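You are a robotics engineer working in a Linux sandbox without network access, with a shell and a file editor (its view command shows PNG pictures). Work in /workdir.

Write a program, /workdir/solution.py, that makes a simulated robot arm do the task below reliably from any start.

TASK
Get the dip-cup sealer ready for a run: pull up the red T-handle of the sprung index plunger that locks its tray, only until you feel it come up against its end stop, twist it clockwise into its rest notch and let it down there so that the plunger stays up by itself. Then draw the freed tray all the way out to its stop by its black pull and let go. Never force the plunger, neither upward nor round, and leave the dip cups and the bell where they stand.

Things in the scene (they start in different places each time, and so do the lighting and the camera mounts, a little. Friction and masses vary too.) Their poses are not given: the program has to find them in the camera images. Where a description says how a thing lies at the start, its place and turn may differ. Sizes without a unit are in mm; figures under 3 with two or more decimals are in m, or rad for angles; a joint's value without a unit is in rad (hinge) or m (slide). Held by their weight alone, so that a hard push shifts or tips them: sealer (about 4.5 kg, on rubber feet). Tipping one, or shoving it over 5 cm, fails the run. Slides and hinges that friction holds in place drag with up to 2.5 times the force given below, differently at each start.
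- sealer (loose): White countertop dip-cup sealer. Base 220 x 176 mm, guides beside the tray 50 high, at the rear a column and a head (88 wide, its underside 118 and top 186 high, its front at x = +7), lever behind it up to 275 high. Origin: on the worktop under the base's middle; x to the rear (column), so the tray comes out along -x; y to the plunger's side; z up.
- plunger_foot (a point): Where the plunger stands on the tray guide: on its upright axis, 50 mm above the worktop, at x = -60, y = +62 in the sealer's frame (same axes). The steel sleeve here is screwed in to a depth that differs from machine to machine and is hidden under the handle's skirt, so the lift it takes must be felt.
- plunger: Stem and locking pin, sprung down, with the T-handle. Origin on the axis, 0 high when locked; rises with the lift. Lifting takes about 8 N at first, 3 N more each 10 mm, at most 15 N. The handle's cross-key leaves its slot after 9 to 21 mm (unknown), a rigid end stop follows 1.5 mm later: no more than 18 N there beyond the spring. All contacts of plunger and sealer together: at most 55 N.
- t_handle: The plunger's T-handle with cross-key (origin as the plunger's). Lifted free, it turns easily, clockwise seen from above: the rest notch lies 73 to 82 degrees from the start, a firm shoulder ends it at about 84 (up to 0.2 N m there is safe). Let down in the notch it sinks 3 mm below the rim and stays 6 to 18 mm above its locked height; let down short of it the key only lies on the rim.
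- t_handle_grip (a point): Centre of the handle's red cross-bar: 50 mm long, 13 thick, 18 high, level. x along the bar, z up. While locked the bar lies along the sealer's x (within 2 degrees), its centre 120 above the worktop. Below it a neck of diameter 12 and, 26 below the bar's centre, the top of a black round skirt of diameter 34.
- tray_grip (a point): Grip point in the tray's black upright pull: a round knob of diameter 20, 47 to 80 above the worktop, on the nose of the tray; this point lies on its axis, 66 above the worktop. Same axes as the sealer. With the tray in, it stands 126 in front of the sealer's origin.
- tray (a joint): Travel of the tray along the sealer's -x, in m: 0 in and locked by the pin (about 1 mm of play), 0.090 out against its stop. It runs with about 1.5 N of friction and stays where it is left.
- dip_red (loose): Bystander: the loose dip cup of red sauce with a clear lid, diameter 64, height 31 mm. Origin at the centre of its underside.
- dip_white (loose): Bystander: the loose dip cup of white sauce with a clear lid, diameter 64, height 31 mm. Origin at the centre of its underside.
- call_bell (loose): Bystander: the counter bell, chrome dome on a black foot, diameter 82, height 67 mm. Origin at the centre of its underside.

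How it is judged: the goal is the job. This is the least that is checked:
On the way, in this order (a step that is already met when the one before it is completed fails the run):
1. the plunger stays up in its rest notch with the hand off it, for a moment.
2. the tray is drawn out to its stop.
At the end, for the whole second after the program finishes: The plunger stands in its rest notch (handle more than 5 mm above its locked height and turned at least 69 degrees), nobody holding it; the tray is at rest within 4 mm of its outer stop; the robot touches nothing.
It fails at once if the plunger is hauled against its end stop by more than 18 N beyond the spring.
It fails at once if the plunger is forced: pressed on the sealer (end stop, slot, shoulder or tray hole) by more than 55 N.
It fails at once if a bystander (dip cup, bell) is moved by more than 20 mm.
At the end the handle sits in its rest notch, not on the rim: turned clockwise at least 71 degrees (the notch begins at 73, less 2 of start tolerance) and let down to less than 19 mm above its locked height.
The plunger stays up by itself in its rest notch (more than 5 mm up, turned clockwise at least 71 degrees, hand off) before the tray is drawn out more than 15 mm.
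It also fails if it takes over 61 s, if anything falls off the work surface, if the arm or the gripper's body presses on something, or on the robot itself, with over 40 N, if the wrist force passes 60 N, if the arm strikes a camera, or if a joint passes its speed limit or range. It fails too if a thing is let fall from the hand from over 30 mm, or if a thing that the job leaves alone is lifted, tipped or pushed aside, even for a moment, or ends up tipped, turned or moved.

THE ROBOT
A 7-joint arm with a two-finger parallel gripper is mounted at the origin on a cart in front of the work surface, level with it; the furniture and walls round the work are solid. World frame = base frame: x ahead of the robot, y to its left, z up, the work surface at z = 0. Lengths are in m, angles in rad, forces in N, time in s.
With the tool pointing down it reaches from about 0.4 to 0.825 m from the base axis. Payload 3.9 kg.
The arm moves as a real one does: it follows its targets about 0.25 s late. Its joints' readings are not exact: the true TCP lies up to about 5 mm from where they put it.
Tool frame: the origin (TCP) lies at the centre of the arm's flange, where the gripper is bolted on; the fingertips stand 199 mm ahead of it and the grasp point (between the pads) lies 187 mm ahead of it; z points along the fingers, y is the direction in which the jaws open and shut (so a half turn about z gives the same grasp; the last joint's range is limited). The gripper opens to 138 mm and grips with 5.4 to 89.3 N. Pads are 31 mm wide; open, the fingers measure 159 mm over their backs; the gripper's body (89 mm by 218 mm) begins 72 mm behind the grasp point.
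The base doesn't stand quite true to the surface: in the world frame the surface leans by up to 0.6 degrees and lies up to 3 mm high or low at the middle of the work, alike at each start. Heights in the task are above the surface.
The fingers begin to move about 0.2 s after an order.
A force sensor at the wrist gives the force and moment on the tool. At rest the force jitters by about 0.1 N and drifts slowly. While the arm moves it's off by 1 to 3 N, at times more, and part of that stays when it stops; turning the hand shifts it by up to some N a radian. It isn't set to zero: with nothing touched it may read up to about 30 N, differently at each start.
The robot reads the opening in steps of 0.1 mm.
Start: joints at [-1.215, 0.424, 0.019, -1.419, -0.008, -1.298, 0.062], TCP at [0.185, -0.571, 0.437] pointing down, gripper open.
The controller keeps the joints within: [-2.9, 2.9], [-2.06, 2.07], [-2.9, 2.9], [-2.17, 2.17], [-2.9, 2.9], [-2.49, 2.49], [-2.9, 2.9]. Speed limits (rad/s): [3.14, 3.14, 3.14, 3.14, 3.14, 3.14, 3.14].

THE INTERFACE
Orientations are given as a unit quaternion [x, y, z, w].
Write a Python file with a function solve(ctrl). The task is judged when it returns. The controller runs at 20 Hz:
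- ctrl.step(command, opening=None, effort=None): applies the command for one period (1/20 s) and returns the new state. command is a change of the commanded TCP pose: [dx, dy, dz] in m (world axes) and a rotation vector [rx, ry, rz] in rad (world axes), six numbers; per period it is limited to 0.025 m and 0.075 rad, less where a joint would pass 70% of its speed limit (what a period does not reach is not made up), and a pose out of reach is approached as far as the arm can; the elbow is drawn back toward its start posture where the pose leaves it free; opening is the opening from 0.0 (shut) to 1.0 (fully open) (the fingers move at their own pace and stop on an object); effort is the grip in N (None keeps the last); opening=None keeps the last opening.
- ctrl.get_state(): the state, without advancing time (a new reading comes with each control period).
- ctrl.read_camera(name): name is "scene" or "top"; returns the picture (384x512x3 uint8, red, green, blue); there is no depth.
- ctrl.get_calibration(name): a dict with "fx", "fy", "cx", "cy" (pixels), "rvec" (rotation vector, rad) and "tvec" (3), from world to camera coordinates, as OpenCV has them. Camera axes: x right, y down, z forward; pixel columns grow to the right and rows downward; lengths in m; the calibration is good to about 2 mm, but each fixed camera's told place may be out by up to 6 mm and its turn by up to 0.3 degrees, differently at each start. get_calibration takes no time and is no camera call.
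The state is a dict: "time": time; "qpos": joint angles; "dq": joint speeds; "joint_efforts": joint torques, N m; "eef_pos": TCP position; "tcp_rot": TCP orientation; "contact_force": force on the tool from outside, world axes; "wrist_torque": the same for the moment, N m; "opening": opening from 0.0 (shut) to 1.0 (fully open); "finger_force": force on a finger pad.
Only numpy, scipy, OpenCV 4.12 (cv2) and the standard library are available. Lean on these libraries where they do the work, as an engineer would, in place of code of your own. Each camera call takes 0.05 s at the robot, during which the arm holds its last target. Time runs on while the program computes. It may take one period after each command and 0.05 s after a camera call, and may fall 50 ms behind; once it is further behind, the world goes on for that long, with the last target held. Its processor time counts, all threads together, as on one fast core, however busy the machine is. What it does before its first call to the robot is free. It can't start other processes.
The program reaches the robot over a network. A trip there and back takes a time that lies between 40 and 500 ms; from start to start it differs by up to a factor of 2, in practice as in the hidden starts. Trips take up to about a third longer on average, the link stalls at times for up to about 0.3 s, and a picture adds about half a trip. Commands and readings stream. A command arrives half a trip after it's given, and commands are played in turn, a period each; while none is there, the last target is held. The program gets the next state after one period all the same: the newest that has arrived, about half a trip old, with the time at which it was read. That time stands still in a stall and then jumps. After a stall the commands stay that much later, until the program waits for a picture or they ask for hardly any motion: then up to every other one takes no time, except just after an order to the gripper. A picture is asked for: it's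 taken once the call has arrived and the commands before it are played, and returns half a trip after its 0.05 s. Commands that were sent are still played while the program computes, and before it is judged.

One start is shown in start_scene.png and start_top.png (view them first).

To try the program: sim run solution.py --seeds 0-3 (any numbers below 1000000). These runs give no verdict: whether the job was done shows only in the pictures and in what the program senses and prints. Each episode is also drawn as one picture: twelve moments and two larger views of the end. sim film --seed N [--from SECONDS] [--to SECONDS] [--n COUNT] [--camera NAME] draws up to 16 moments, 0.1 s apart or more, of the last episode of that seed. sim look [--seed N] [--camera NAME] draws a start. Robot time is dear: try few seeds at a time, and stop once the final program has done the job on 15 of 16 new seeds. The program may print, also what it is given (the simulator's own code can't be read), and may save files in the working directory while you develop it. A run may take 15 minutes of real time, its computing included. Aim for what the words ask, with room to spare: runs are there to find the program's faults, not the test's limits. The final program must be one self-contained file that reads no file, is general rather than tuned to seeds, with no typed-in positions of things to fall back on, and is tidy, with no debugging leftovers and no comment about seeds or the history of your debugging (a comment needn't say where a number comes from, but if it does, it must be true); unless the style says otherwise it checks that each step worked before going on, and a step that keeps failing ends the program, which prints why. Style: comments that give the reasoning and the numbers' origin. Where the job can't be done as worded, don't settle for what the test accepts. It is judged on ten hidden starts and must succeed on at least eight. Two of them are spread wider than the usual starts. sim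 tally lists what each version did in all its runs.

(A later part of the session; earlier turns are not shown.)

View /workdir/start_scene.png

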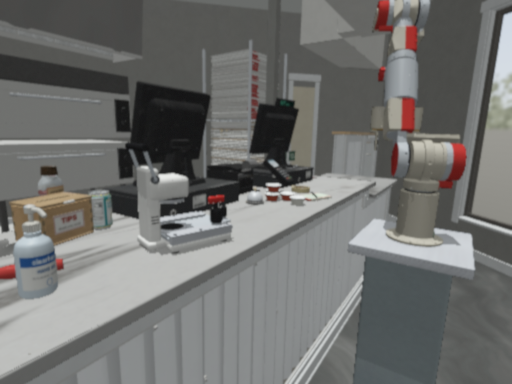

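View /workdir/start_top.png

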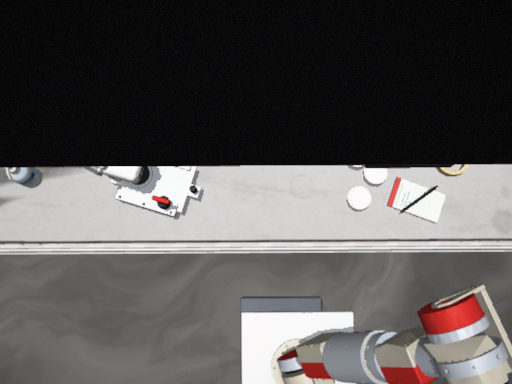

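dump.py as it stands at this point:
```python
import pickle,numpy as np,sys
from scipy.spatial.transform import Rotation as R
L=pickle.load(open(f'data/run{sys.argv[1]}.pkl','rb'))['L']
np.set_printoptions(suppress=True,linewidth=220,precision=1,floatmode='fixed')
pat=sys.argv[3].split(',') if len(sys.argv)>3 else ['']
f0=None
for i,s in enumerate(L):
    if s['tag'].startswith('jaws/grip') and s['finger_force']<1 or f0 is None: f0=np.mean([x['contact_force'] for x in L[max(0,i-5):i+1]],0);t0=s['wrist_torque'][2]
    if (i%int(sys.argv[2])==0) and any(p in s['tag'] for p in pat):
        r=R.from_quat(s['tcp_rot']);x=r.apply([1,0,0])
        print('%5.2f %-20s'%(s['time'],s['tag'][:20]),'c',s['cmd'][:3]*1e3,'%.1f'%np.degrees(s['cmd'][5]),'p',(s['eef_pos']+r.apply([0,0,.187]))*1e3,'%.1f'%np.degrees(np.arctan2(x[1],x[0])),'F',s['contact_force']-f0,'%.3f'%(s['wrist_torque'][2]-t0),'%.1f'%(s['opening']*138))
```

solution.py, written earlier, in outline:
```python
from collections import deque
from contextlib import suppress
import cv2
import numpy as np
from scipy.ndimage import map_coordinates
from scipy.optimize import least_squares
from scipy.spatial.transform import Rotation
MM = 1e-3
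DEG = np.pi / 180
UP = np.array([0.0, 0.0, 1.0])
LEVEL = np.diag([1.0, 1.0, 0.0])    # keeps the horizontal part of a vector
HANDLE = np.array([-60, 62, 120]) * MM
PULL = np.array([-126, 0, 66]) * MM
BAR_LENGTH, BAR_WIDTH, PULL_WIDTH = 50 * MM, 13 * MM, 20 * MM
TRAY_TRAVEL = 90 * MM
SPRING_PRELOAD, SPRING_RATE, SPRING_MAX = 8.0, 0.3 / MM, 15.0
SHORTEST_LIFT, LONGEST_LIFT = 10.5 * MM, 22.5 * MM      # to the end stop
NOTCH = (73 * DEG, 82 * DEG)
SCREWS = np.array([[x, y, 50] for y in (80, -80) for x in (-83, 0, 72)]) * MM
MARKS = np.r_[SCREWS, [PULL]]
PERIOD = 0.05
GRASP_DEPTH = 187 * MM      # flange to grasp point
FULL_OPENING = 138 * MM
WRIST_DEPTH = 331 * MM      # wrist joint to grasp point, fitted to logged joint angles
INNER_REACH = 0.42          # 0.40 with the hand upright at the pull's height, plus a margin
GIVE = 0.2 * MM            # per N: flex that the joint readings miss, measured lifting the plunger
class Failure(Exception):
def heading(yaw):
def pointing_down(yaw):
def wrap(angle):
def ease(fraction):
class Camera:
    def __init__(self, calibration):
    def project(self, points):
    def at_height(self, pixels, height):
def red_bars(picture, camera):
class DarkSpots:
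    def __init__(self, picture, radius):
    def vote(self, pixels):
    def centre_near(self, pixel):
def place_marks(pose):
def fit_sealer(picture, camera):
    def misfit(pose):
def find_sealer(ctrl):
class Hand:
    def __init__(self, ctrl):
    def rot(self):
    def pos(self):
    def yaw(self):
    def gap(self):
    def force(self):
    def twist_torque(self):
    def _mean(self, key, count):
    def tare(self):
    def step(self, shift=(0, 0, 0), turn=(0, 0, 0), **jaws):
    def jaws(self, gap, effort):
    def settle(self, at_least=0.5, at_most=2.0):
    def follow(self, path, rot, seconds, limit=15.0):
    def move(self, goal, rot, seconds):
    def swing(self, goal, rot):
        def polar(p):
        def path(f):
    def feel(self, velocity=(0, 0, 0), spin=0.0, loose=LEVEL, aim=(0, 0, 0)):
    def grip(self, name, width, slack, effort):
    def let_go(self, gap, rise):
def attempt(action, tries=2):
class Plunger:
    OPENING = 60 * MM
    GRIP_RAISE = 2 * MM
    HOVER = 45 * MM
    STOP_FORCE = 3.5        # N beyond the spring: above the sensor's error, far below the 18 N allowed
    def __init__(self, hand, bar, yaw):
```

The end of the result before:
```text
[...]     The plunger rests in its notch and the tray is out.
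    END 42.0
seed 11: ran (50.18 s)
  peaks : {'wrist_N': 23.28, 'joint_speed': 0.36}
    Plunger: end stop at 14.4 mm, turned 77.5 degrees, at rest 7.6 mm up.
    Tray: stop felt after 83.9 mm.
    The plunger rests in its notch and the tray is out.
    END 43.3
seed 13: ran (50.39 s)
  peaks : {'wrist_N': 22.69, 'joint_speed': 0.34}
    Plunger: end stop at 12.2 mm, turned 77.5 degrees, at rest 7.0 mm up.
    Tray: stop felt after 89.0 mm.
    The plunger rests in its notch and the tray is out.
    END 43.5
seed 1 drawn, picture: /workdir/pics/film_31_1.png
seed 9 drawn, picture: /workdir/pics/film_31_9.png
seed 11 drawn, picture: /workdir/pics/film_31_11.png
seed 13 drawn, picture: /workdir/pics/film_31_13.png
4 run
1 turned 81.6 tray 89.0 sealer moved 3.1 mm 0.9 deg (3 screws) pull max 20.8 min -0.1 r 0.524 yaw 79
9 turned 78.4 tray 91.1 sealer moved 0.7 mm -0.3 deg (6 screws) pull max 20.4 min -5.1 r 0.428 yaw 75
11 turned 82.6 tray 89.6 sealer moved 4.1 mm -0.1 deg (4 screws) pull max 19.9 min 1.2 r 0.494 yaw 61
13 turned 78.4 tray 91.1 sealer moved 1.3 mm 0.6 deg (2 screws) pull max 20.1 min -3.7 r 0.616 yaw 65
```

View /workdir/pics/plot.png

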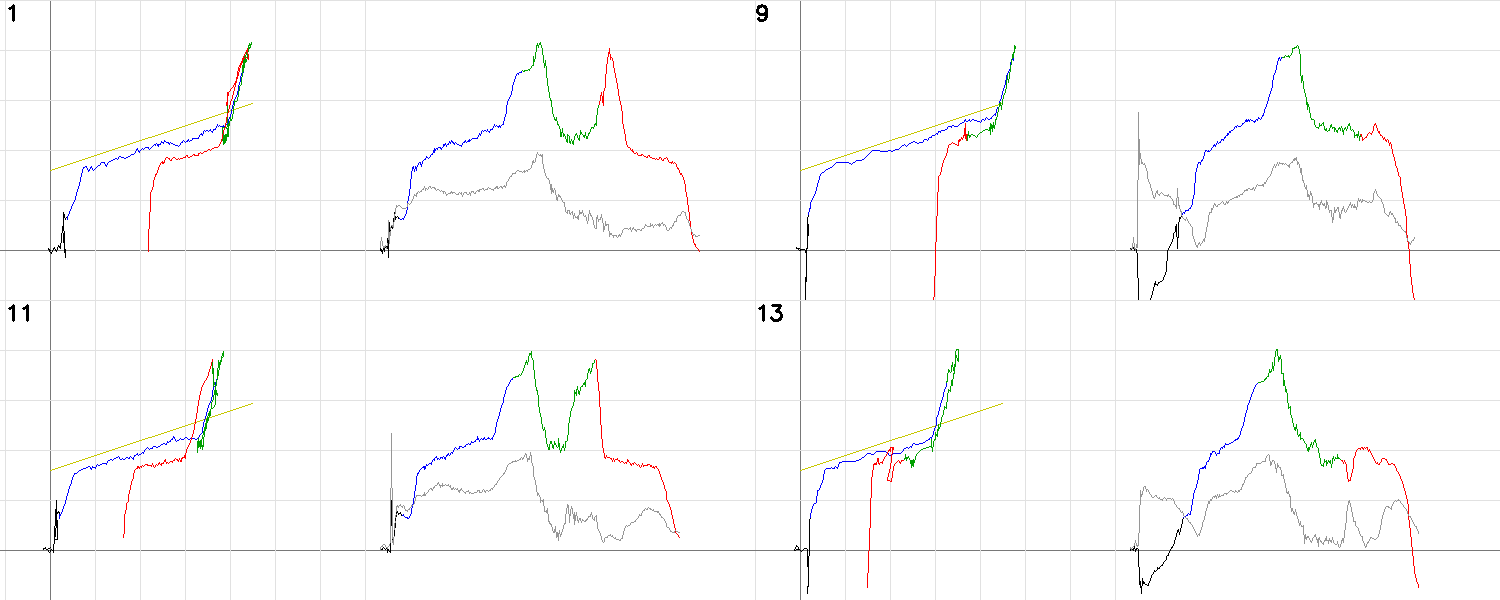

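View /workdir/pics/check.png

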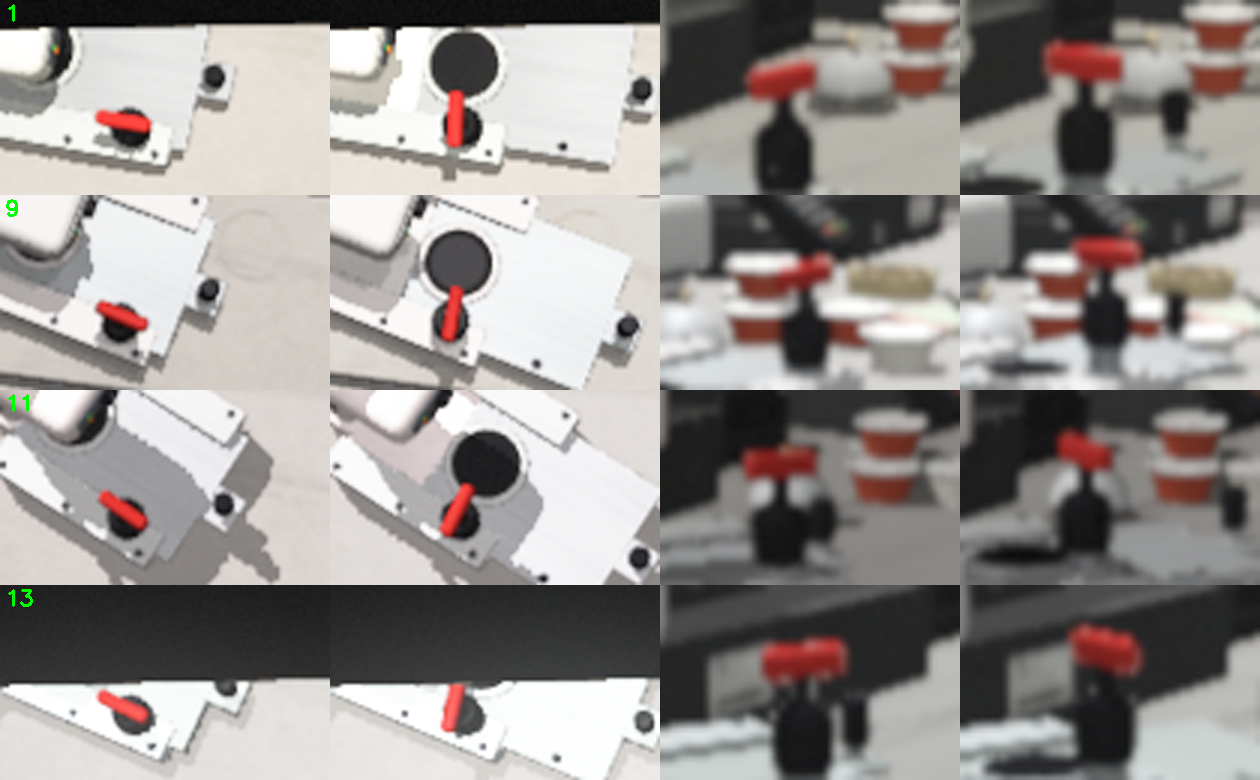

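```bash
cd /workdir; python3 dump.py 11 4 grip,twist,let_,draw,park; python3 dump.py 11 12 raise
```

```text
 8.52 jaws/grip            c [ 253.3  797.2 -128.2] 132.7 p [437.2 225.7 121.2] 60.7 F [-0.0 -0.0 -0.2] 0.000 59.9
 8.71 grip/take            c [ 253.3  797.2 -128.2] 132.7 p [436.5 225.3 120.8] 60.7 F [-0.5  0.3 -0.2] 0.006 59.9
 8.91 grip/take            c [ 253.3  797.2 -128.2] 132.7 p [436.9 225.5 120.9] 60.7 F [-0.1  0.1 -0.0] 0.007 59.9
 9.11 grip/take            c [ 253.3  797.2 -128.2] 132.7 p [438.1 226.2 121.7] 60.7 F [-0.5 -0.5  0.2] -0.007 23.8
 9.31 grip/take            c [ 253.5  797.1 -128.2] 132.7 p [442.0 224.4 121.9] 59.7 F [ 2.0 -0.4 -1.4] -0.143 13.0
 9.51 grip/take            c [ 253.7  797.1 -128.2] 132.7 p [441.9 224.6 122.2] 60.3 F [ 4.5 -0.3 -3.8] -0.039 13.0
 9.72 grip/take            c [ 254.1  797.0 -128.2] 132.7 p [442.0 224.7 122.3] 60.5 F [ 4.3 -0.4 -3.5] -0.027 12.7
16.11 twist/latch          c [ 259.9  794.6 -104.1] 132.4 p [444.2 226.2 139.8] 60.6 F [  7.8   4.3 -17.3] -0.035 12.7
16.31 twist/latch          c [ 260.2  794.7 -104.6] 131.2 p [444.2 226.2 139.8] 60.6 F [  8.0   4.3 -17.4] -0.036 12.7
16.50 twist/latch          c [ 260.5  794.8 -105.6] 129.2 p [444.1 226.2 139.9] 60.2 F [  8.0   4.3 -17.9] -0.037 12.7
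16.72 twist/latch          c [ 260.9  794.9 -106.9] 126.4 p [444.0 226.3 140.2] 58.7 F [  7.5   4.7 -18.5] -0.024 12.7
16.92 twist/latch          c [ 261.2  795.1 -107.6] 123.0 p [443.8 226.5 140.5] 56.6 F [  7.9   4.9 -19.9] -0.016 12.7
17.10 twist/latch          c [ 261.6  795.2 -108.5] 119.0 p [443.5 226.6 139.9] 54.0 F [  6.3   3.3 -17.6] 0.002 12.7
17.30 twist/latch          c [ 261.8  795.1 -109.1] 114.6 p [443.2 226.9 139.4] 50.6 F [  4.9   2.7 -15.1] -0.009 12.7
17.51 twist/latch          c [ 261.8  795.1 -109.5] 109.8 p [442.9 227.1 138.8] 46.4 F [  4.5   2.1 -13.0] 0.015 12.7
17.71 twist/latch          c [ 261.9  795.0 -109.6] 104.6 p [442.5 227.5 138.4] 42.0 F [  3.6   1.3 -11.7] 0.008 12.7
17.92 twist/latch          c [ 262.1  795.1 -109.6] 99.3 p [442.1 228.0 138.2] 37.0 F [  2.2   1.5 -10.0] 0.025 12.7
18.10 twist/latch          c [ 262.3  795.2 -109.6] 94.0 p [441.8 228.5 138.0] 32.4 F [  1.8   0.9 -10.4] 0.016 12.7
18.32 twist/latch          c [ 262.2  795.1 -109.6] 88.6 p [441.6 229.0 137.8] 27.2 F [  0.9   0.9 -10.4] 0.018 12.7
18.50 twist/latch          c [ 262.1  795.1 -109.5] 83.3 p [441.4 229.5 137.7] 22.3 F [  1.0   1.7 -10.3] 0.038 12.7
18.70 twist/latch          c [ 262.0  795.0 -109.5] 80.7 p [441.2 229.9 137.6] 16.9 F [  0.7   2.1 -10.6] 0.016 12.7
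18.91 twist/latch          c [ 261.9  795.0 -109.5] 75.7 p [441.4 229.9 138.0] 12.7 F [ -0.2   4.5 -11.0] 0.036 12.7
19.11 twist/latch          c [ 261.4  795.0 -109.5] 71.1 p [443.1 226.9 139.0] 9.4 F [ -0.5   3.7 -13.7] 0.028 12.7
19.32 twist/latch          c [ 260.8  794.8 -109.8] 66.8 p [444.7 223.8 139.7] 5.1 F [  1.5   3.4 -15.0] 0.032 12.7
19.51 twist/latch          c [ 260.3  794.7 -110.2] 63.1 p [445.1 223.1 139.7] 0.7 F [  0.8   3.1 -16.4] 0.026 12.7
19.71 twist/latch          c [ 260.0  794.7 -110.7] 60.0 p [445.2 223.2 139.6] -3.6 F [  1.0   2.6 -16.4] 0.001 12.7
19.92 twist/latch          c [ 259.6  794.6 -111.3] 57.6 p [445.3 223.4 139.5] -7.6 F [  1.5   2.5 -16.3] 0.028 12.7
20.11 twist/latch          c [ 259.3  794.5 -111.9] 56.0 p [445.4 223.7 139.4] -10.8 F [  1.7   2.9 -18.0] 0.050 12.7
20.31 twist/latch          c [ 259.0  794.5 -112.6] 55.3 p [445.6 223.9 139.3] -13.5 F [  1.7   2.8 -18.6] 0.064 12.7
20.51 twist/latch          c [ 258.7  794.4 -113.4] 55.2 p [445.8 223.9 139.3] -15.5 F [  1.5   3.0 -19.0] 0.083 12.7
20.71 let_down/latch       c [ 258.5  794.3 -114.0] 55.2 p [445.5 223.3 137.9] -16.6 F [  1.1   1.5 -15.3] 0.041 12.7
20.92 let_down/latch       c [ 258.3  794.2 -114.4] 55.2 p [445.1 222.8 136.4] -16.9 F [ 0.8 -0.2 -9.9] -0.008 12.7
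21.12 let_down/latch       c [ 258.5  794.2 -114.8] 55.2 p [444.8 222.8 136.2] -16.9 F [ 1.2  0.1 -9.4] 0.008 12.7
21.31 let_down/latch       c [ 258.6  794.3 -115.2] 55.2 p [444.8 222.5 136.0] -17.0 F [ 1.5  0.1 -9.2] -0.007 12.7
21.51 let_down/latch       c [ 258.6  794.2 -115.6] 55.2 p [444.7 222.4 135.6] -16.9 F [ 1.3 -0.2 -9.1] -0.019 12.7
21.72 let_down/latch       c [ 258.6  794.1 -116.0] 55.2 p [444.7 222.4 135.2] -17.0 F [ 1.1 -0.1 -9.1] -0.004 12.7
21.91 let_down/latch       c [ 258.5  794.0 -116.4] 55.2 p [444.7 222.4 134.8] -16.9 F [ 1.1  0.2 -8.9] -0.017 12.7
22.12 let_down/latch       c [ 258.4  793.9 -116.8] 55.2 p [444.6 222.7 134.4] -16.8 F [ 1.7 -1.0 -8.6] -0.020 12.7
22.29 let_down/latch       c [ 258.4  793.7 -117.2] 55.2 p [444.5 222.8 134.1] -16.8 F [ 2.0 -1.1 -9.0] -0.025 12.7
22.51 let_down/latch       c [ 258.4  793.5 -117.5] 55.2 p [444.5 222.8 133.7] -16.7 F [ 2.5 -1.1 -8.5] -0.027 12.7
22.71 let_down/latch       c [ 258.4  793.3 -117.9] 55.2 p [444.4 222.7 133.3] -16.7 F [ 2.6 -1.2 -8.6] -0.034 12.7
22.92 let_down/latch       c [ 258.5  793.1 -118.3] 55.2 p [444.3 222.6 133.0] -16.7 F [ 3.2 -1.1 -8.4] -0.026 12.7
23.11 let_down/latch       c [ 258.6  792.9 -118.7] 55.2 p [444.3 222.5 132.6] -16.8 F [ 3.7 -1.2 -8.6] -0.013 12.7
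23.30 let_down/latch       c [ 258.7  792.6 -119.1] 55.2 p [444.2 222.4 132.2] -16.8 F [ 3.8 -1.3 -8.5] -0.034 12.7
23.52 let_down/latch       c [ 258.9  792.4 -119.5] 55.2 p [444.2 222.3 131.8] -16.8 F [ 4.0 -0.7 -8.4] -0.022 12.7
23.72 let_down/latch       c [ 259.0  792.2 -119.9] 55.2 p [444.2 222.2 131.3] -16.8 F [ 4.0 -0.4 -8.3] -0.004 12.7
23.91 let_down/latch       c [ 259.2  792.0 -120.3] 55.2 p [444.2 222.1 130.9] -16.8 F [ 3.8 -0.2 -8.2] -0.011 12.7
24.12 let_down/latch       c [ 259.3  791.9 -120.7] 55.2 p [444.2 221.9 130.6] -16.8 F [ 3.5 -0.1 -7.4] 0.000 12.7
24.31 let_down/latch       c [ 259.6  791.9 -121.2] 55.2 p [444.2 221.7 130.2] -16.8 F [ 3.0 -0.3 -6.3] -0.015 12.7
24.51 let_down/latch       c [ 259.9  792.0 -121.9] 55.2 p [444.2 221.6 129.9] -16.9 F [ 2.2 -0.7 -4.9] -0.028 12.7
24.71 let_down/latch       c [ 260.2  792.1 -121.3] 55.2 p [444.2 221.5 129.6] -16.9 F [ 1.2 -1.4 -3.9] -0.048 12.7
24.91 settle/let_down      c [ 260.2  792.1 -121.3] 55.2 p [444.4 221.4 129.5] -16.9 F [ 0.3 -1.9 -2.0] -0.042 12.7
25.12 settle/let_down      c [ 260.2  792.1 -121.3] 55.2 p [444.4 221.4 129.5] -16.9 F [ 0.2 -1.8 -1.4] -0.058 12.7
25.31 let_go/park          c [ 260.2  792.1 -121.3] 55.2 p [444.4 221.4 129.4] -16.8 F [-0.1 -1.8 -0.9] -0.058 12.7
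25.52 let_go/park          c [ 260.2  792.1 -121.3] 55.2 p [444.5 221.6 129.4] -16.8 F [-0.0 -1.3 -0.3] -0.051 13.0
25.71 let_go/park          c [ 260.2  792.1 -121.3] 55.2 p [444.7 222.2 129.4] -16.8 F [-0.0 -0.3  0.3] -0.052 32.8
33.72 grip/open            c [ 281.0  706.1 -177.9] 152.7 p [466.1 133.5  72.8] 80.3 F [ 4.4 -0.9  5.2] -0.053 52.0
33.91 grip/open            c [ 281.0  706.1 -177.9] 152.7 p [466.4 133.5  72.8] 80.3 F [ 6.9 -1.5  4.1] -0.068 51.1
34.12 grip/open            c [ 281.4  706.0 -177.9] 152.7 p [466.6 130.4  72.8] 80.0 F [ 3.8 -1.4  7.1] -0.047 19.5
34.31 grip/open            c [ 281.5  705.9 -177.9] 152.7 p [466.6 130.4  72.8] 80.0 F [ 4.5 -0.9  7.6] -0.067 19.7
34.51 grip/open            c [ 281.6  705.8 -177.9] 152.7 p [466.6 130.4  72.7] 80.0 F [ 5.0 -0.5  9.3] -0.085 19.1
34.71 draw/open            c [ 281.7  705.6 -177.7] 152.7 p [466.5 130.3  72.6] 80.0 F [ 5.3 -0.0 10.1] -0.081 19.1
34.73 draw/open            c [ 281.5  705.1 -177.4] 152.7 p [466.5 130.3  72.6] 80.0 F [ 5.4 -0.1 10.1] -0.079 19.1
35.11 draw/open            c [ 281.3  704.4 -176.8] 152.7 p [466.3 129.8  72.6] 80.0 F [ 5.6  0.1 11.3] -0.085 19.1
35.31 draw/open            c [ 281.1  703.4 -175.9] 152.7 p [466.1 129.5  72.6] 80.0 F [ 5.5  0.0 10.9] -0.080 19.1
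35.51 draw/open            c [ 280.8  702.4 -175.1] 152.7 p [466.0 129.3  72.6] 80.0 F [ 5.5  0.1 10.3] -0.094 19.1
35.71 draw/open            c [ 280.5  701.4 -174.4] 152.7 p [465.6 128.6  72.7] 80.0 F [5.6 0.3 9.6] -0.095 19.1
35.90 draw/open            c [ 280.2  700.4 -173.7] 152.7 p [465.2 127.8  72.7] 80.0 F [5.8 0.2 9.3] -0.094 19.1
36.11 draw/open            c [ 279.8  699.0 -173.1] 152.7 p [464.8 127.1  72.7] 80.1 F [ 5.6 -0.5  8.6] -0.116 19.1
36.30 draw/open            c [ 278.2  695.6 -172.6] 152.7 p [464.5 126.4  72.7] 80.1 F [ 5.8 -0.2  8.0] -0.109 19.1
36.51 draw/open            c [ 275.6  690.5 -172.1] 152.7 p [464.2 125.9  72.8] 80.1 F [ 5.6 -0.2  7.5] -0.124 19.1
36.72 draw/open            c [ 272.9  685.1 -171.8] 152.7 p [464.0 125.6  73.1] 80.3 F [ 6.6 -0.7 -0.5] -0.179 19.1
36.91 draw/open            c [ 270.3  679.7 -172.2] 152.7 p [461.6 122.7  73.3] 80.3 F [ 6.1 -0.9 -2.6] -0.234 19.1
37.11 draw/open            c [ 267.6  674.3 -172.8] 152.7 p [457.3 118.9  73.4] 80.0 F [ 5.8 -0.1 -2.6] -0.292 19.1
37.32 draw/open            c [ 264.9  669.0 -173.4] 152.7 p [454.1 113.6  73.3] 79.9 F [ 4.9  0.6 -1.5] -0.296 19.1
37.51 draw/open            c [ 262.1  663.7 -173.8] 152.7 p [451.5 108.8  73.2] 80.0 F [ 4.3  0.4 -0.4] -0.303 19.1
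37.71 draw/open            c [ 259.2  658.4 -174.0] 152.7 p [448.6 103.6  73.3] 80.1 F [ 3.7  1.6 -1.1] -0.354 19.1
37.91 draw/open            c [ 256.3  653.2 -174.4] 152.7 p [445.2  97.2  74.3] 80.4 F [ 1.9  1.7 -2.5] -0.393 19.1
38.11 draw/open            c [ 253.2  648.0 -175.0] 152.7 p [442.9  92.8  75.5] 80.7 F [ 1.0  2.4 -3.3] -0.443 19.1
38.31 draw/open            c [ 250.1  642.9 -175.7] 152.7 p [440.7  88.7  75.9] 80.9 F [ 2.0  3.2 -3.3] -0.481 19.1
38.50 draw/open            c [ 246.9  637.8 -176.4] 152.7 p [437.3  81.6  75.2] 80.8 F [-0.7  3.9 -3.4] -0.416 19.1
38.71 draw/open            c [ 244.2  633.9 -177.0] 152.7 p [434.7  75.4  74.7] 80.8 F [-0.6  3.1 -3.2] -0.380 19.1
38.90 draw/open            c [ 242.2  631.5 -177.7] 152.7 p [432.1  70.1  74.2] 80.7 F [-0.6  4.1 -3.0] -0.317 19.1
39.09 draw/open            c [ 240.8  629.9 -178.3] 152.7 p [429.5  65.7  73.7] 80.7 F [-0.8  3.0 -2.1] -0.322 19.1
39.32 draw/open            c [ 239.7  629.0 -178.8] 152.7 p [427.4  62.2  73.4] 80.7 F [-1.0  4.0  1.6] -0.321 19.1
39.43 draw/open            c [ 238.8  628.5 -179.0] 152.7 p [426.7  60.9  73.2] 80.7 F [-1.3  3.9  3.4] -0.318 19.1
39.72 draw/open            c [ 238.2  628.2 -178.8] 152.7 p [425.5  58.8  72.8] 80.6 F [-1.1  3.5  8.6] -0.332 19.1
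39.91 draw/open            c [ 237.4  627.7 -178.2] 152.7 p [425.0  58.0  72.8] 80.6 F [-0.7  3.0  9.0] -0.327 19.1
40.11 draw/open            c [ 236.6  627.2 -177.6] 152.7 p [424.5  57.2  72.9] 80.6 F [0.5 2.9 7.6] -0.326 19.1
40.32 draw/open            c [ 236.0  626.7 -177.3] 152.7 p [424.0  56.7  73.0] 80.6 F [2.3 2.9 5.0] -0.337 19.1
40.51 draw/open            c [ 235.5  626.0 -177.1] 152.7 p [423.9  56.8  73.2] 80.6 F [5.2 3.1 2.5] -0.341 19.1
40.70 draw/open            c [ 235.1  625.3 -177.2] 152.7 p [423.8  56.8  73.4] 80.7 F [ 7.0  3.6 -0.2] -0.367 19.1
40.91 draw/open            c [ 234.9  624.5 -177.5] 152.7 p [423.8  56.8  73.5] 80.7 F [ 7.9  4.5 -1.7] -0.371 19.1
41.12 let_go/open          c [ 234.9  624.3 -177.6] 152.7 p [423.8  56.8  73.5] 80.7 F [ 8.6  5.4 -2.1] -0.380 19.1
41.30 let_go/open          c [ 234.9  624.3 -177.6] 152.7 p [423.8  56.7  73.4] 80.9 F [ 8.6  6.0 -1.3] -0.257 19.2
41.51 let_go/open          c [ 234.9  624.3 -177.6] 152.7 p [414.2  52.1  71.6] 80.9 F [-3.7  1.0 -0.3] -0.034 42.1
10.12 raise_to_stop/latch  c [ 254.9  796.9 -125.4] 132.7 p [442.1 224.7 122.3] 60.5 F [ 4.0 -0.4 -3.1] -0.031 12.7
10.71 raise_to_stop/latch  c [ 255.6  796.5 -120.6] 132.7 p [442.5 225.2 124.5] 60.6 F [ 5.5  0.4 -7.9] -0.044 12.7
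11.30 raise_to_stop/latch  c [ 256.1  795.8 -115.8] 132.7 p [442.7 225.3 127.3] 60.6 F [ 6.1  0.6 -8.7] -0.032 12.7
11.90 raise_to_stop/latch  c [ 257.0  795.4 -113.7] 132.7 p [443.0 225.4 129.7] 60.5 F [ 6.3  1.1 -9.3] -0.028 12.7
12.51 raise_to_stop/latch  c [ 257.9  795.2 -111.6] 132.7 p [443.3 225.4 131.5] 60.5 F [ 5.9  1.3 -9.7] -0.037 12.7
13.11 raise_to_stop/latch  c [ 258.5  794.9 -109.5] 132.7 p [443.6 225.5 133.1] 60.5 F [  5.5   2.2 -10.2] -0.030 12.7
13.72 raise_to_stop/latch  c [ 258.7  794.8 -107.9] 132.7 p [443.8 225.5 134.4] 60.5 F [  5.2   2.3 -10.8] -0.032 12.7
14.32 raise_to_stop/latch  c [ 258.9  794.7 -105.8] 132.7 p [443.9 225.6 136.3] 60.5 F [  5.2   2.8 -11.2] -0.030 12.7
14.92 raise_to_stop/latch  c [ 259.2  794.7 -103.7] 132.7 p [444.0 225.7 138.1] 60.6 F [  5.7   3.2 -11.8] -0.025 12.7
15.51 raise_to_stop/latch  c [ 259.2  794.5 -102.3] 132.7 p [444.2 226.0 139.3] 60.6 F [  6.7   3.9 -15.8] -0.033 12.7
```

```bash
cd /workdir; cat > desc.py <<'E'
import pickle,sys,numpy as np
from solution import *
np.set_printoptions(suppress=True,linewidth=220,precision=1,floatmode='fixed')
for sd in sys.argv[2:]:
    d=pickle.load(open(f'data/run{sd}.pkl','rb'));L=d['L'];bar,yaw=fit_sealer(d['before']['top'].astype(np.float32),Camera(d['cal']['top']));H=heading(yaw).inv()
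    P=lambda s:(H.apply(s['eef_pos']+Rotation.from_quat(s['tcp_rot']).apply([0,0,.187])-bar)+HANDLE)*1e3
    I=[i for i,s in enumerate(L) if s['tag'].startswith('jaws/grip')];a=[i for i,s in enumerate(L) if s['tag']=='settle/approach' and i<I[2]][-1];f0=L[a]['contact_force'];m0=L[a]['wrist_torque']
    e=lambda t:[i for i,s in enumerate(L) if s['tag'].startswith(t)]
    print(sd,'bar grip',P(L[I[1]+8]),'let down',P(L[e('let_go')[0]]),'released',P(L[e('let_go')[0]+9]),'before pull grip',P(L[I[2]]),H.apply(L[I[2]]['contact_force']-f0),'gripped',P(L[e('draw')[0]]),'end',P(L[e('draw')[-1]]))
    if int(sys.argv[1]):
      for i in range(a,I[2]+30,3): s=L[i];print('%.2f'%s['time'],s['tag'],P(s),H.apply(s['contact_force']-f0),H.apply(s['wrist_torque']-m0)*10,round(s['opening']*138))
E
python3 desc.py 1 11; python3 desc.py 0 0 1 2 3 9 13;  sim film --seed 11 --from 32 --to 35 --n 4 --camera scene
```

```text
11 bar grip [-59.8  58.2 122.3] let down [-61.5  54.5 129.4] released [-60.6  54.6 129.4] before pull grip [-127.6   -7.6   72.9] [ 1.3 -3.8  4.3] gripped [-130.0   -9.4   72.6] end [-215.0   -8.2   73.5]
31.44 settle/approach [-129.7   -2.7  114.8] [0.0 0.0 0.0] [0.0 0.0 0.0] 52
31.61 follow/move [-129.5   -2.9  115.1] [ 0.1 -0.5  0.6] [-0.1 -0.0 -0.1] 52
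31.77 follow/move [-128.0   -4.2  115.7] [ 0.2 -0.4  0.6] [-0.1 -0.1  0.1] 52
31.91 follow/move [-128.0   -4.2  115.4] [-0.1 -0.7  0.4] [-0.0 -0.1  0.1] 52
32.07 follow/move [-127.7   -4.4  113.4] [ 0.1 -0.2  0.3] [-0.0  0.0  0.0] 52
32.21 follow/move [-125.9   -5.8  110.5] [-0.2 -0.2  0.5] [-0.1  0.1  0.1] 52
32.34 follow/move [-123.8   -7.7  106.4] [-0.8 -0.2  0.4] [-0.3 -0.1  0.0] 52
32.51 follow/move [-125.6   -6.1   98.0] [ 0.1  0.3 -0.5] [ 0.0  0.1 -0.0] 52
32.66 follow/move [-126.4   -5.4   90.8] [-0.4 -0.9  0.4] [-0.0 -0.1  0.0] 52
32.81 follow/move [-125.6   -6.4   84.5] [-0.0 -0.6  2.1] [-2.5 -0.4  0.1] 52
32.97 settle/move [-125.7   -7.0   79.0] [ 1.2 -2.2  2.0] [-4.5 -2.5  0.2] 52
33.11 settle/move [-126.7   -7.4   75.4] [ 0.8 -2.0  2.9] [-5.1 -3.5  0.1] 52
33.25 settle/move [-127.3   -7.6   73.6] [ 1.4 -2.7  3.0] [-5.7 -3.9  0.4] 52
33.41 settle/move [-127.5   -7.6   72.9] [ 1.8 -3.1  3.3] [-6.5 -4.7  0.2] 52
33.57 jaws/grip [-127.6   -7.6   72.9] [ 1.3 -3.8  4.3] [-8.6 -3.6  0.0] 52
33.72 grip/open [-127.5   -7.5   72.8] [ 1.1 -5.0  5.5] [-11.5  -3.1  -0.2] 52
33.84 grip/open [-127.5   -7.4   72.8] [ 1.4 -5.5  5.9] [-12.6  -3.8  -0.0] 52
34.00 grip/open [-127.8   -9.5   72.8] [ 2.9 -8.6  4.4] [-17.5  -6.3  -0.3] 33
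34.17 grip/open [-129.9   -9.4   72.8] [ 0.5 -5.1  6.7] [-10.8  -2.3  -0.4] 20
34.31 grip/open [-129.9   -9.4   72.8] [ 1.1 -5.2  7.8] [-11.0  -3.3  -0.4] 20
34.46 grip/open [-130.0   -9.5   72.7] [ 1.5 -5.2  9.3] [-11.5  -4.4  -0.4] 19
34.62 grip/open [-130.0   -9.4   72.7] [ 2.0 -5.5  9.9] [-12.0  -5.3  -0.4] 19
34.73 draw/open [-130.1   -9.4   72.6] [ 2.2 -5.5 10.3] [-12.3  -5.6  -0.5] 19
34.73 draw/open [-130.1   -9.4   72.6] [ 2.2 -5.5 10.3] [-12.3  -5.6  -0.5] 19
0 bar grip [-60.6  66.8 122.1] let down [-65.9  69.6 137.6] released [-55.6  82.1 136.9] before pull grip [-129.4    3.9   72.3] [-0.0 -0.2  0.0] gripped [-130.1    4.2   72.0] end [-220.6    2.3   72.1]
1 bar grip [-59.2  58.8 122.8] let down [-67.1  48.9 131.8] released [-68.5  46.9 130.3] before pull grip [-133.7   -4.7   72.3] [-0.4 -0.5  0.1] gripped [-134.8   -7.8   71.9] end [-221.1  -10.2   72.3]
2 bar grip [-58.5  66.5 123.1] let down [-63.9  64.2 135.7] released [-64.8  62.0 134.6] before pull grip [-129.9    3.9   71.6] [ 0.2 -0.2 -0.2] gripped [-129.4    2.9   71.8] end [-220.1    0.7   71.1]
3 bar grip [-59.9  62.9 122.0] let down [-58.9  66.7 128.4] released [-57.7  67.1 126.7] before pull grip [-123.4   -0.0   71.8] [0.3 0.2 0.5] gripped [-123.9   -0.0   71.3] end [-212.6   -1.9   71.4]
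9 bar grip [-58.9  66.6 123.1] let down [-61.0  65.7 137.0] released [-58.4  62.9 136.6] before pull grip [-129.7    3.4   71.3] [ 0.0 -0.1 -0.5] gripped [-129.9    3.7   70.8] end [-220.6    3.6   70.3]
13 bar grip [-60.3  66.3 122.2] let down [-63.4  66.9 128.5] released [-62.6  67.1 128.4] before pull grip [-128.1    3.5   72.1] [ 0.3 -0.5 -0.1] gripped [-128.3    3.3   72.1] end [-218.8    2.0   71.5]
picture: /workdir/pics/part_12_11.png
```

```bash
cd /workdir; sim film --seed 11 --from 33.6 --to 33.6 --n 1 --camera scene; python3 - <<'E'
import cv2,glob,os
f=max(glob.glob('pics/part*'),key=os.path.getmtime);im=cv2.imread(f);print(im.shape)
a=cv2.imread('pics/part_12_11.png');print(a.shape)
h,w=im.shape[:2]
c=im[int(h*.2):int(h*.7),int(w*.25):int(w*.7)];c=cv2.resize(c,(1200,int(1200*c.shape[0]/c.shape[1])),interpolation=cv2.INTER_CUBIC)
cv2.imwrite('pics/d.png',((c/255.)**.6*255).astype('uint8'))
E
```

View /workdir/pics/d.png

```text
picture: /workdir/pics/part_13_11.png
(450, 1200, 3)
(900, 1200, 3)
```

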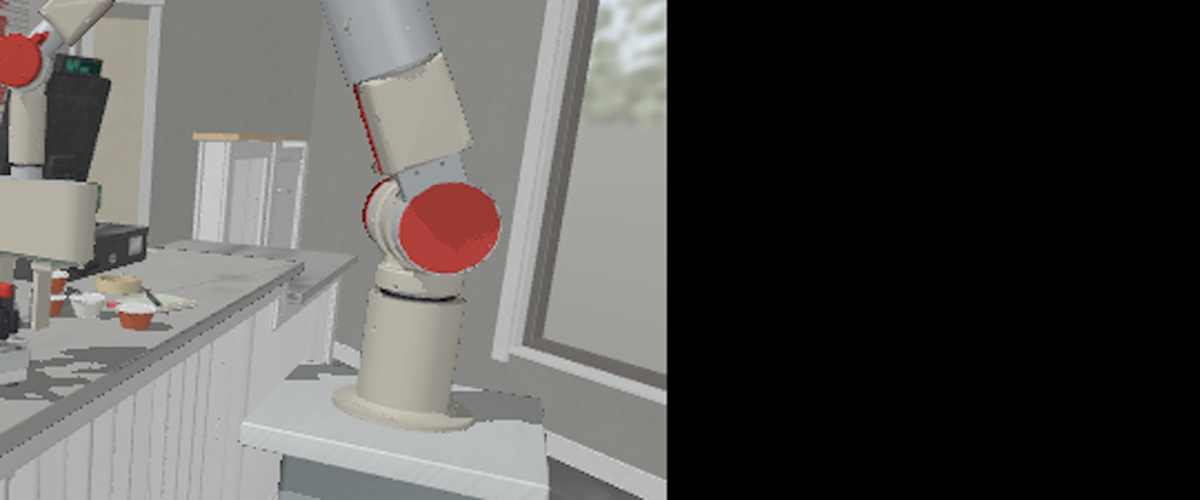

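```bash
cd /workdir; python3 - <<'E'
import cv2,numpy as np
a=cv2.imread('pics/part_12_11.png')
F=[a[r*450:(r+1)*450,c*600:(c+1)*600][130:310,200:380] for r in(0,1) for c in(0,1)]
F=[cv2.resize(f,None,fx=3.6,fy=3.6,interpolation=cv2.INTER_CUBIC) for f in F]
c=np.vstack([np.hstack(F[:2]),np.hstack(F[2:])]);cv2.imwrite('pics/d.png',((c/255.)**.6*255).astype('uint8'))
E
```

View /workdir/pics/d.png

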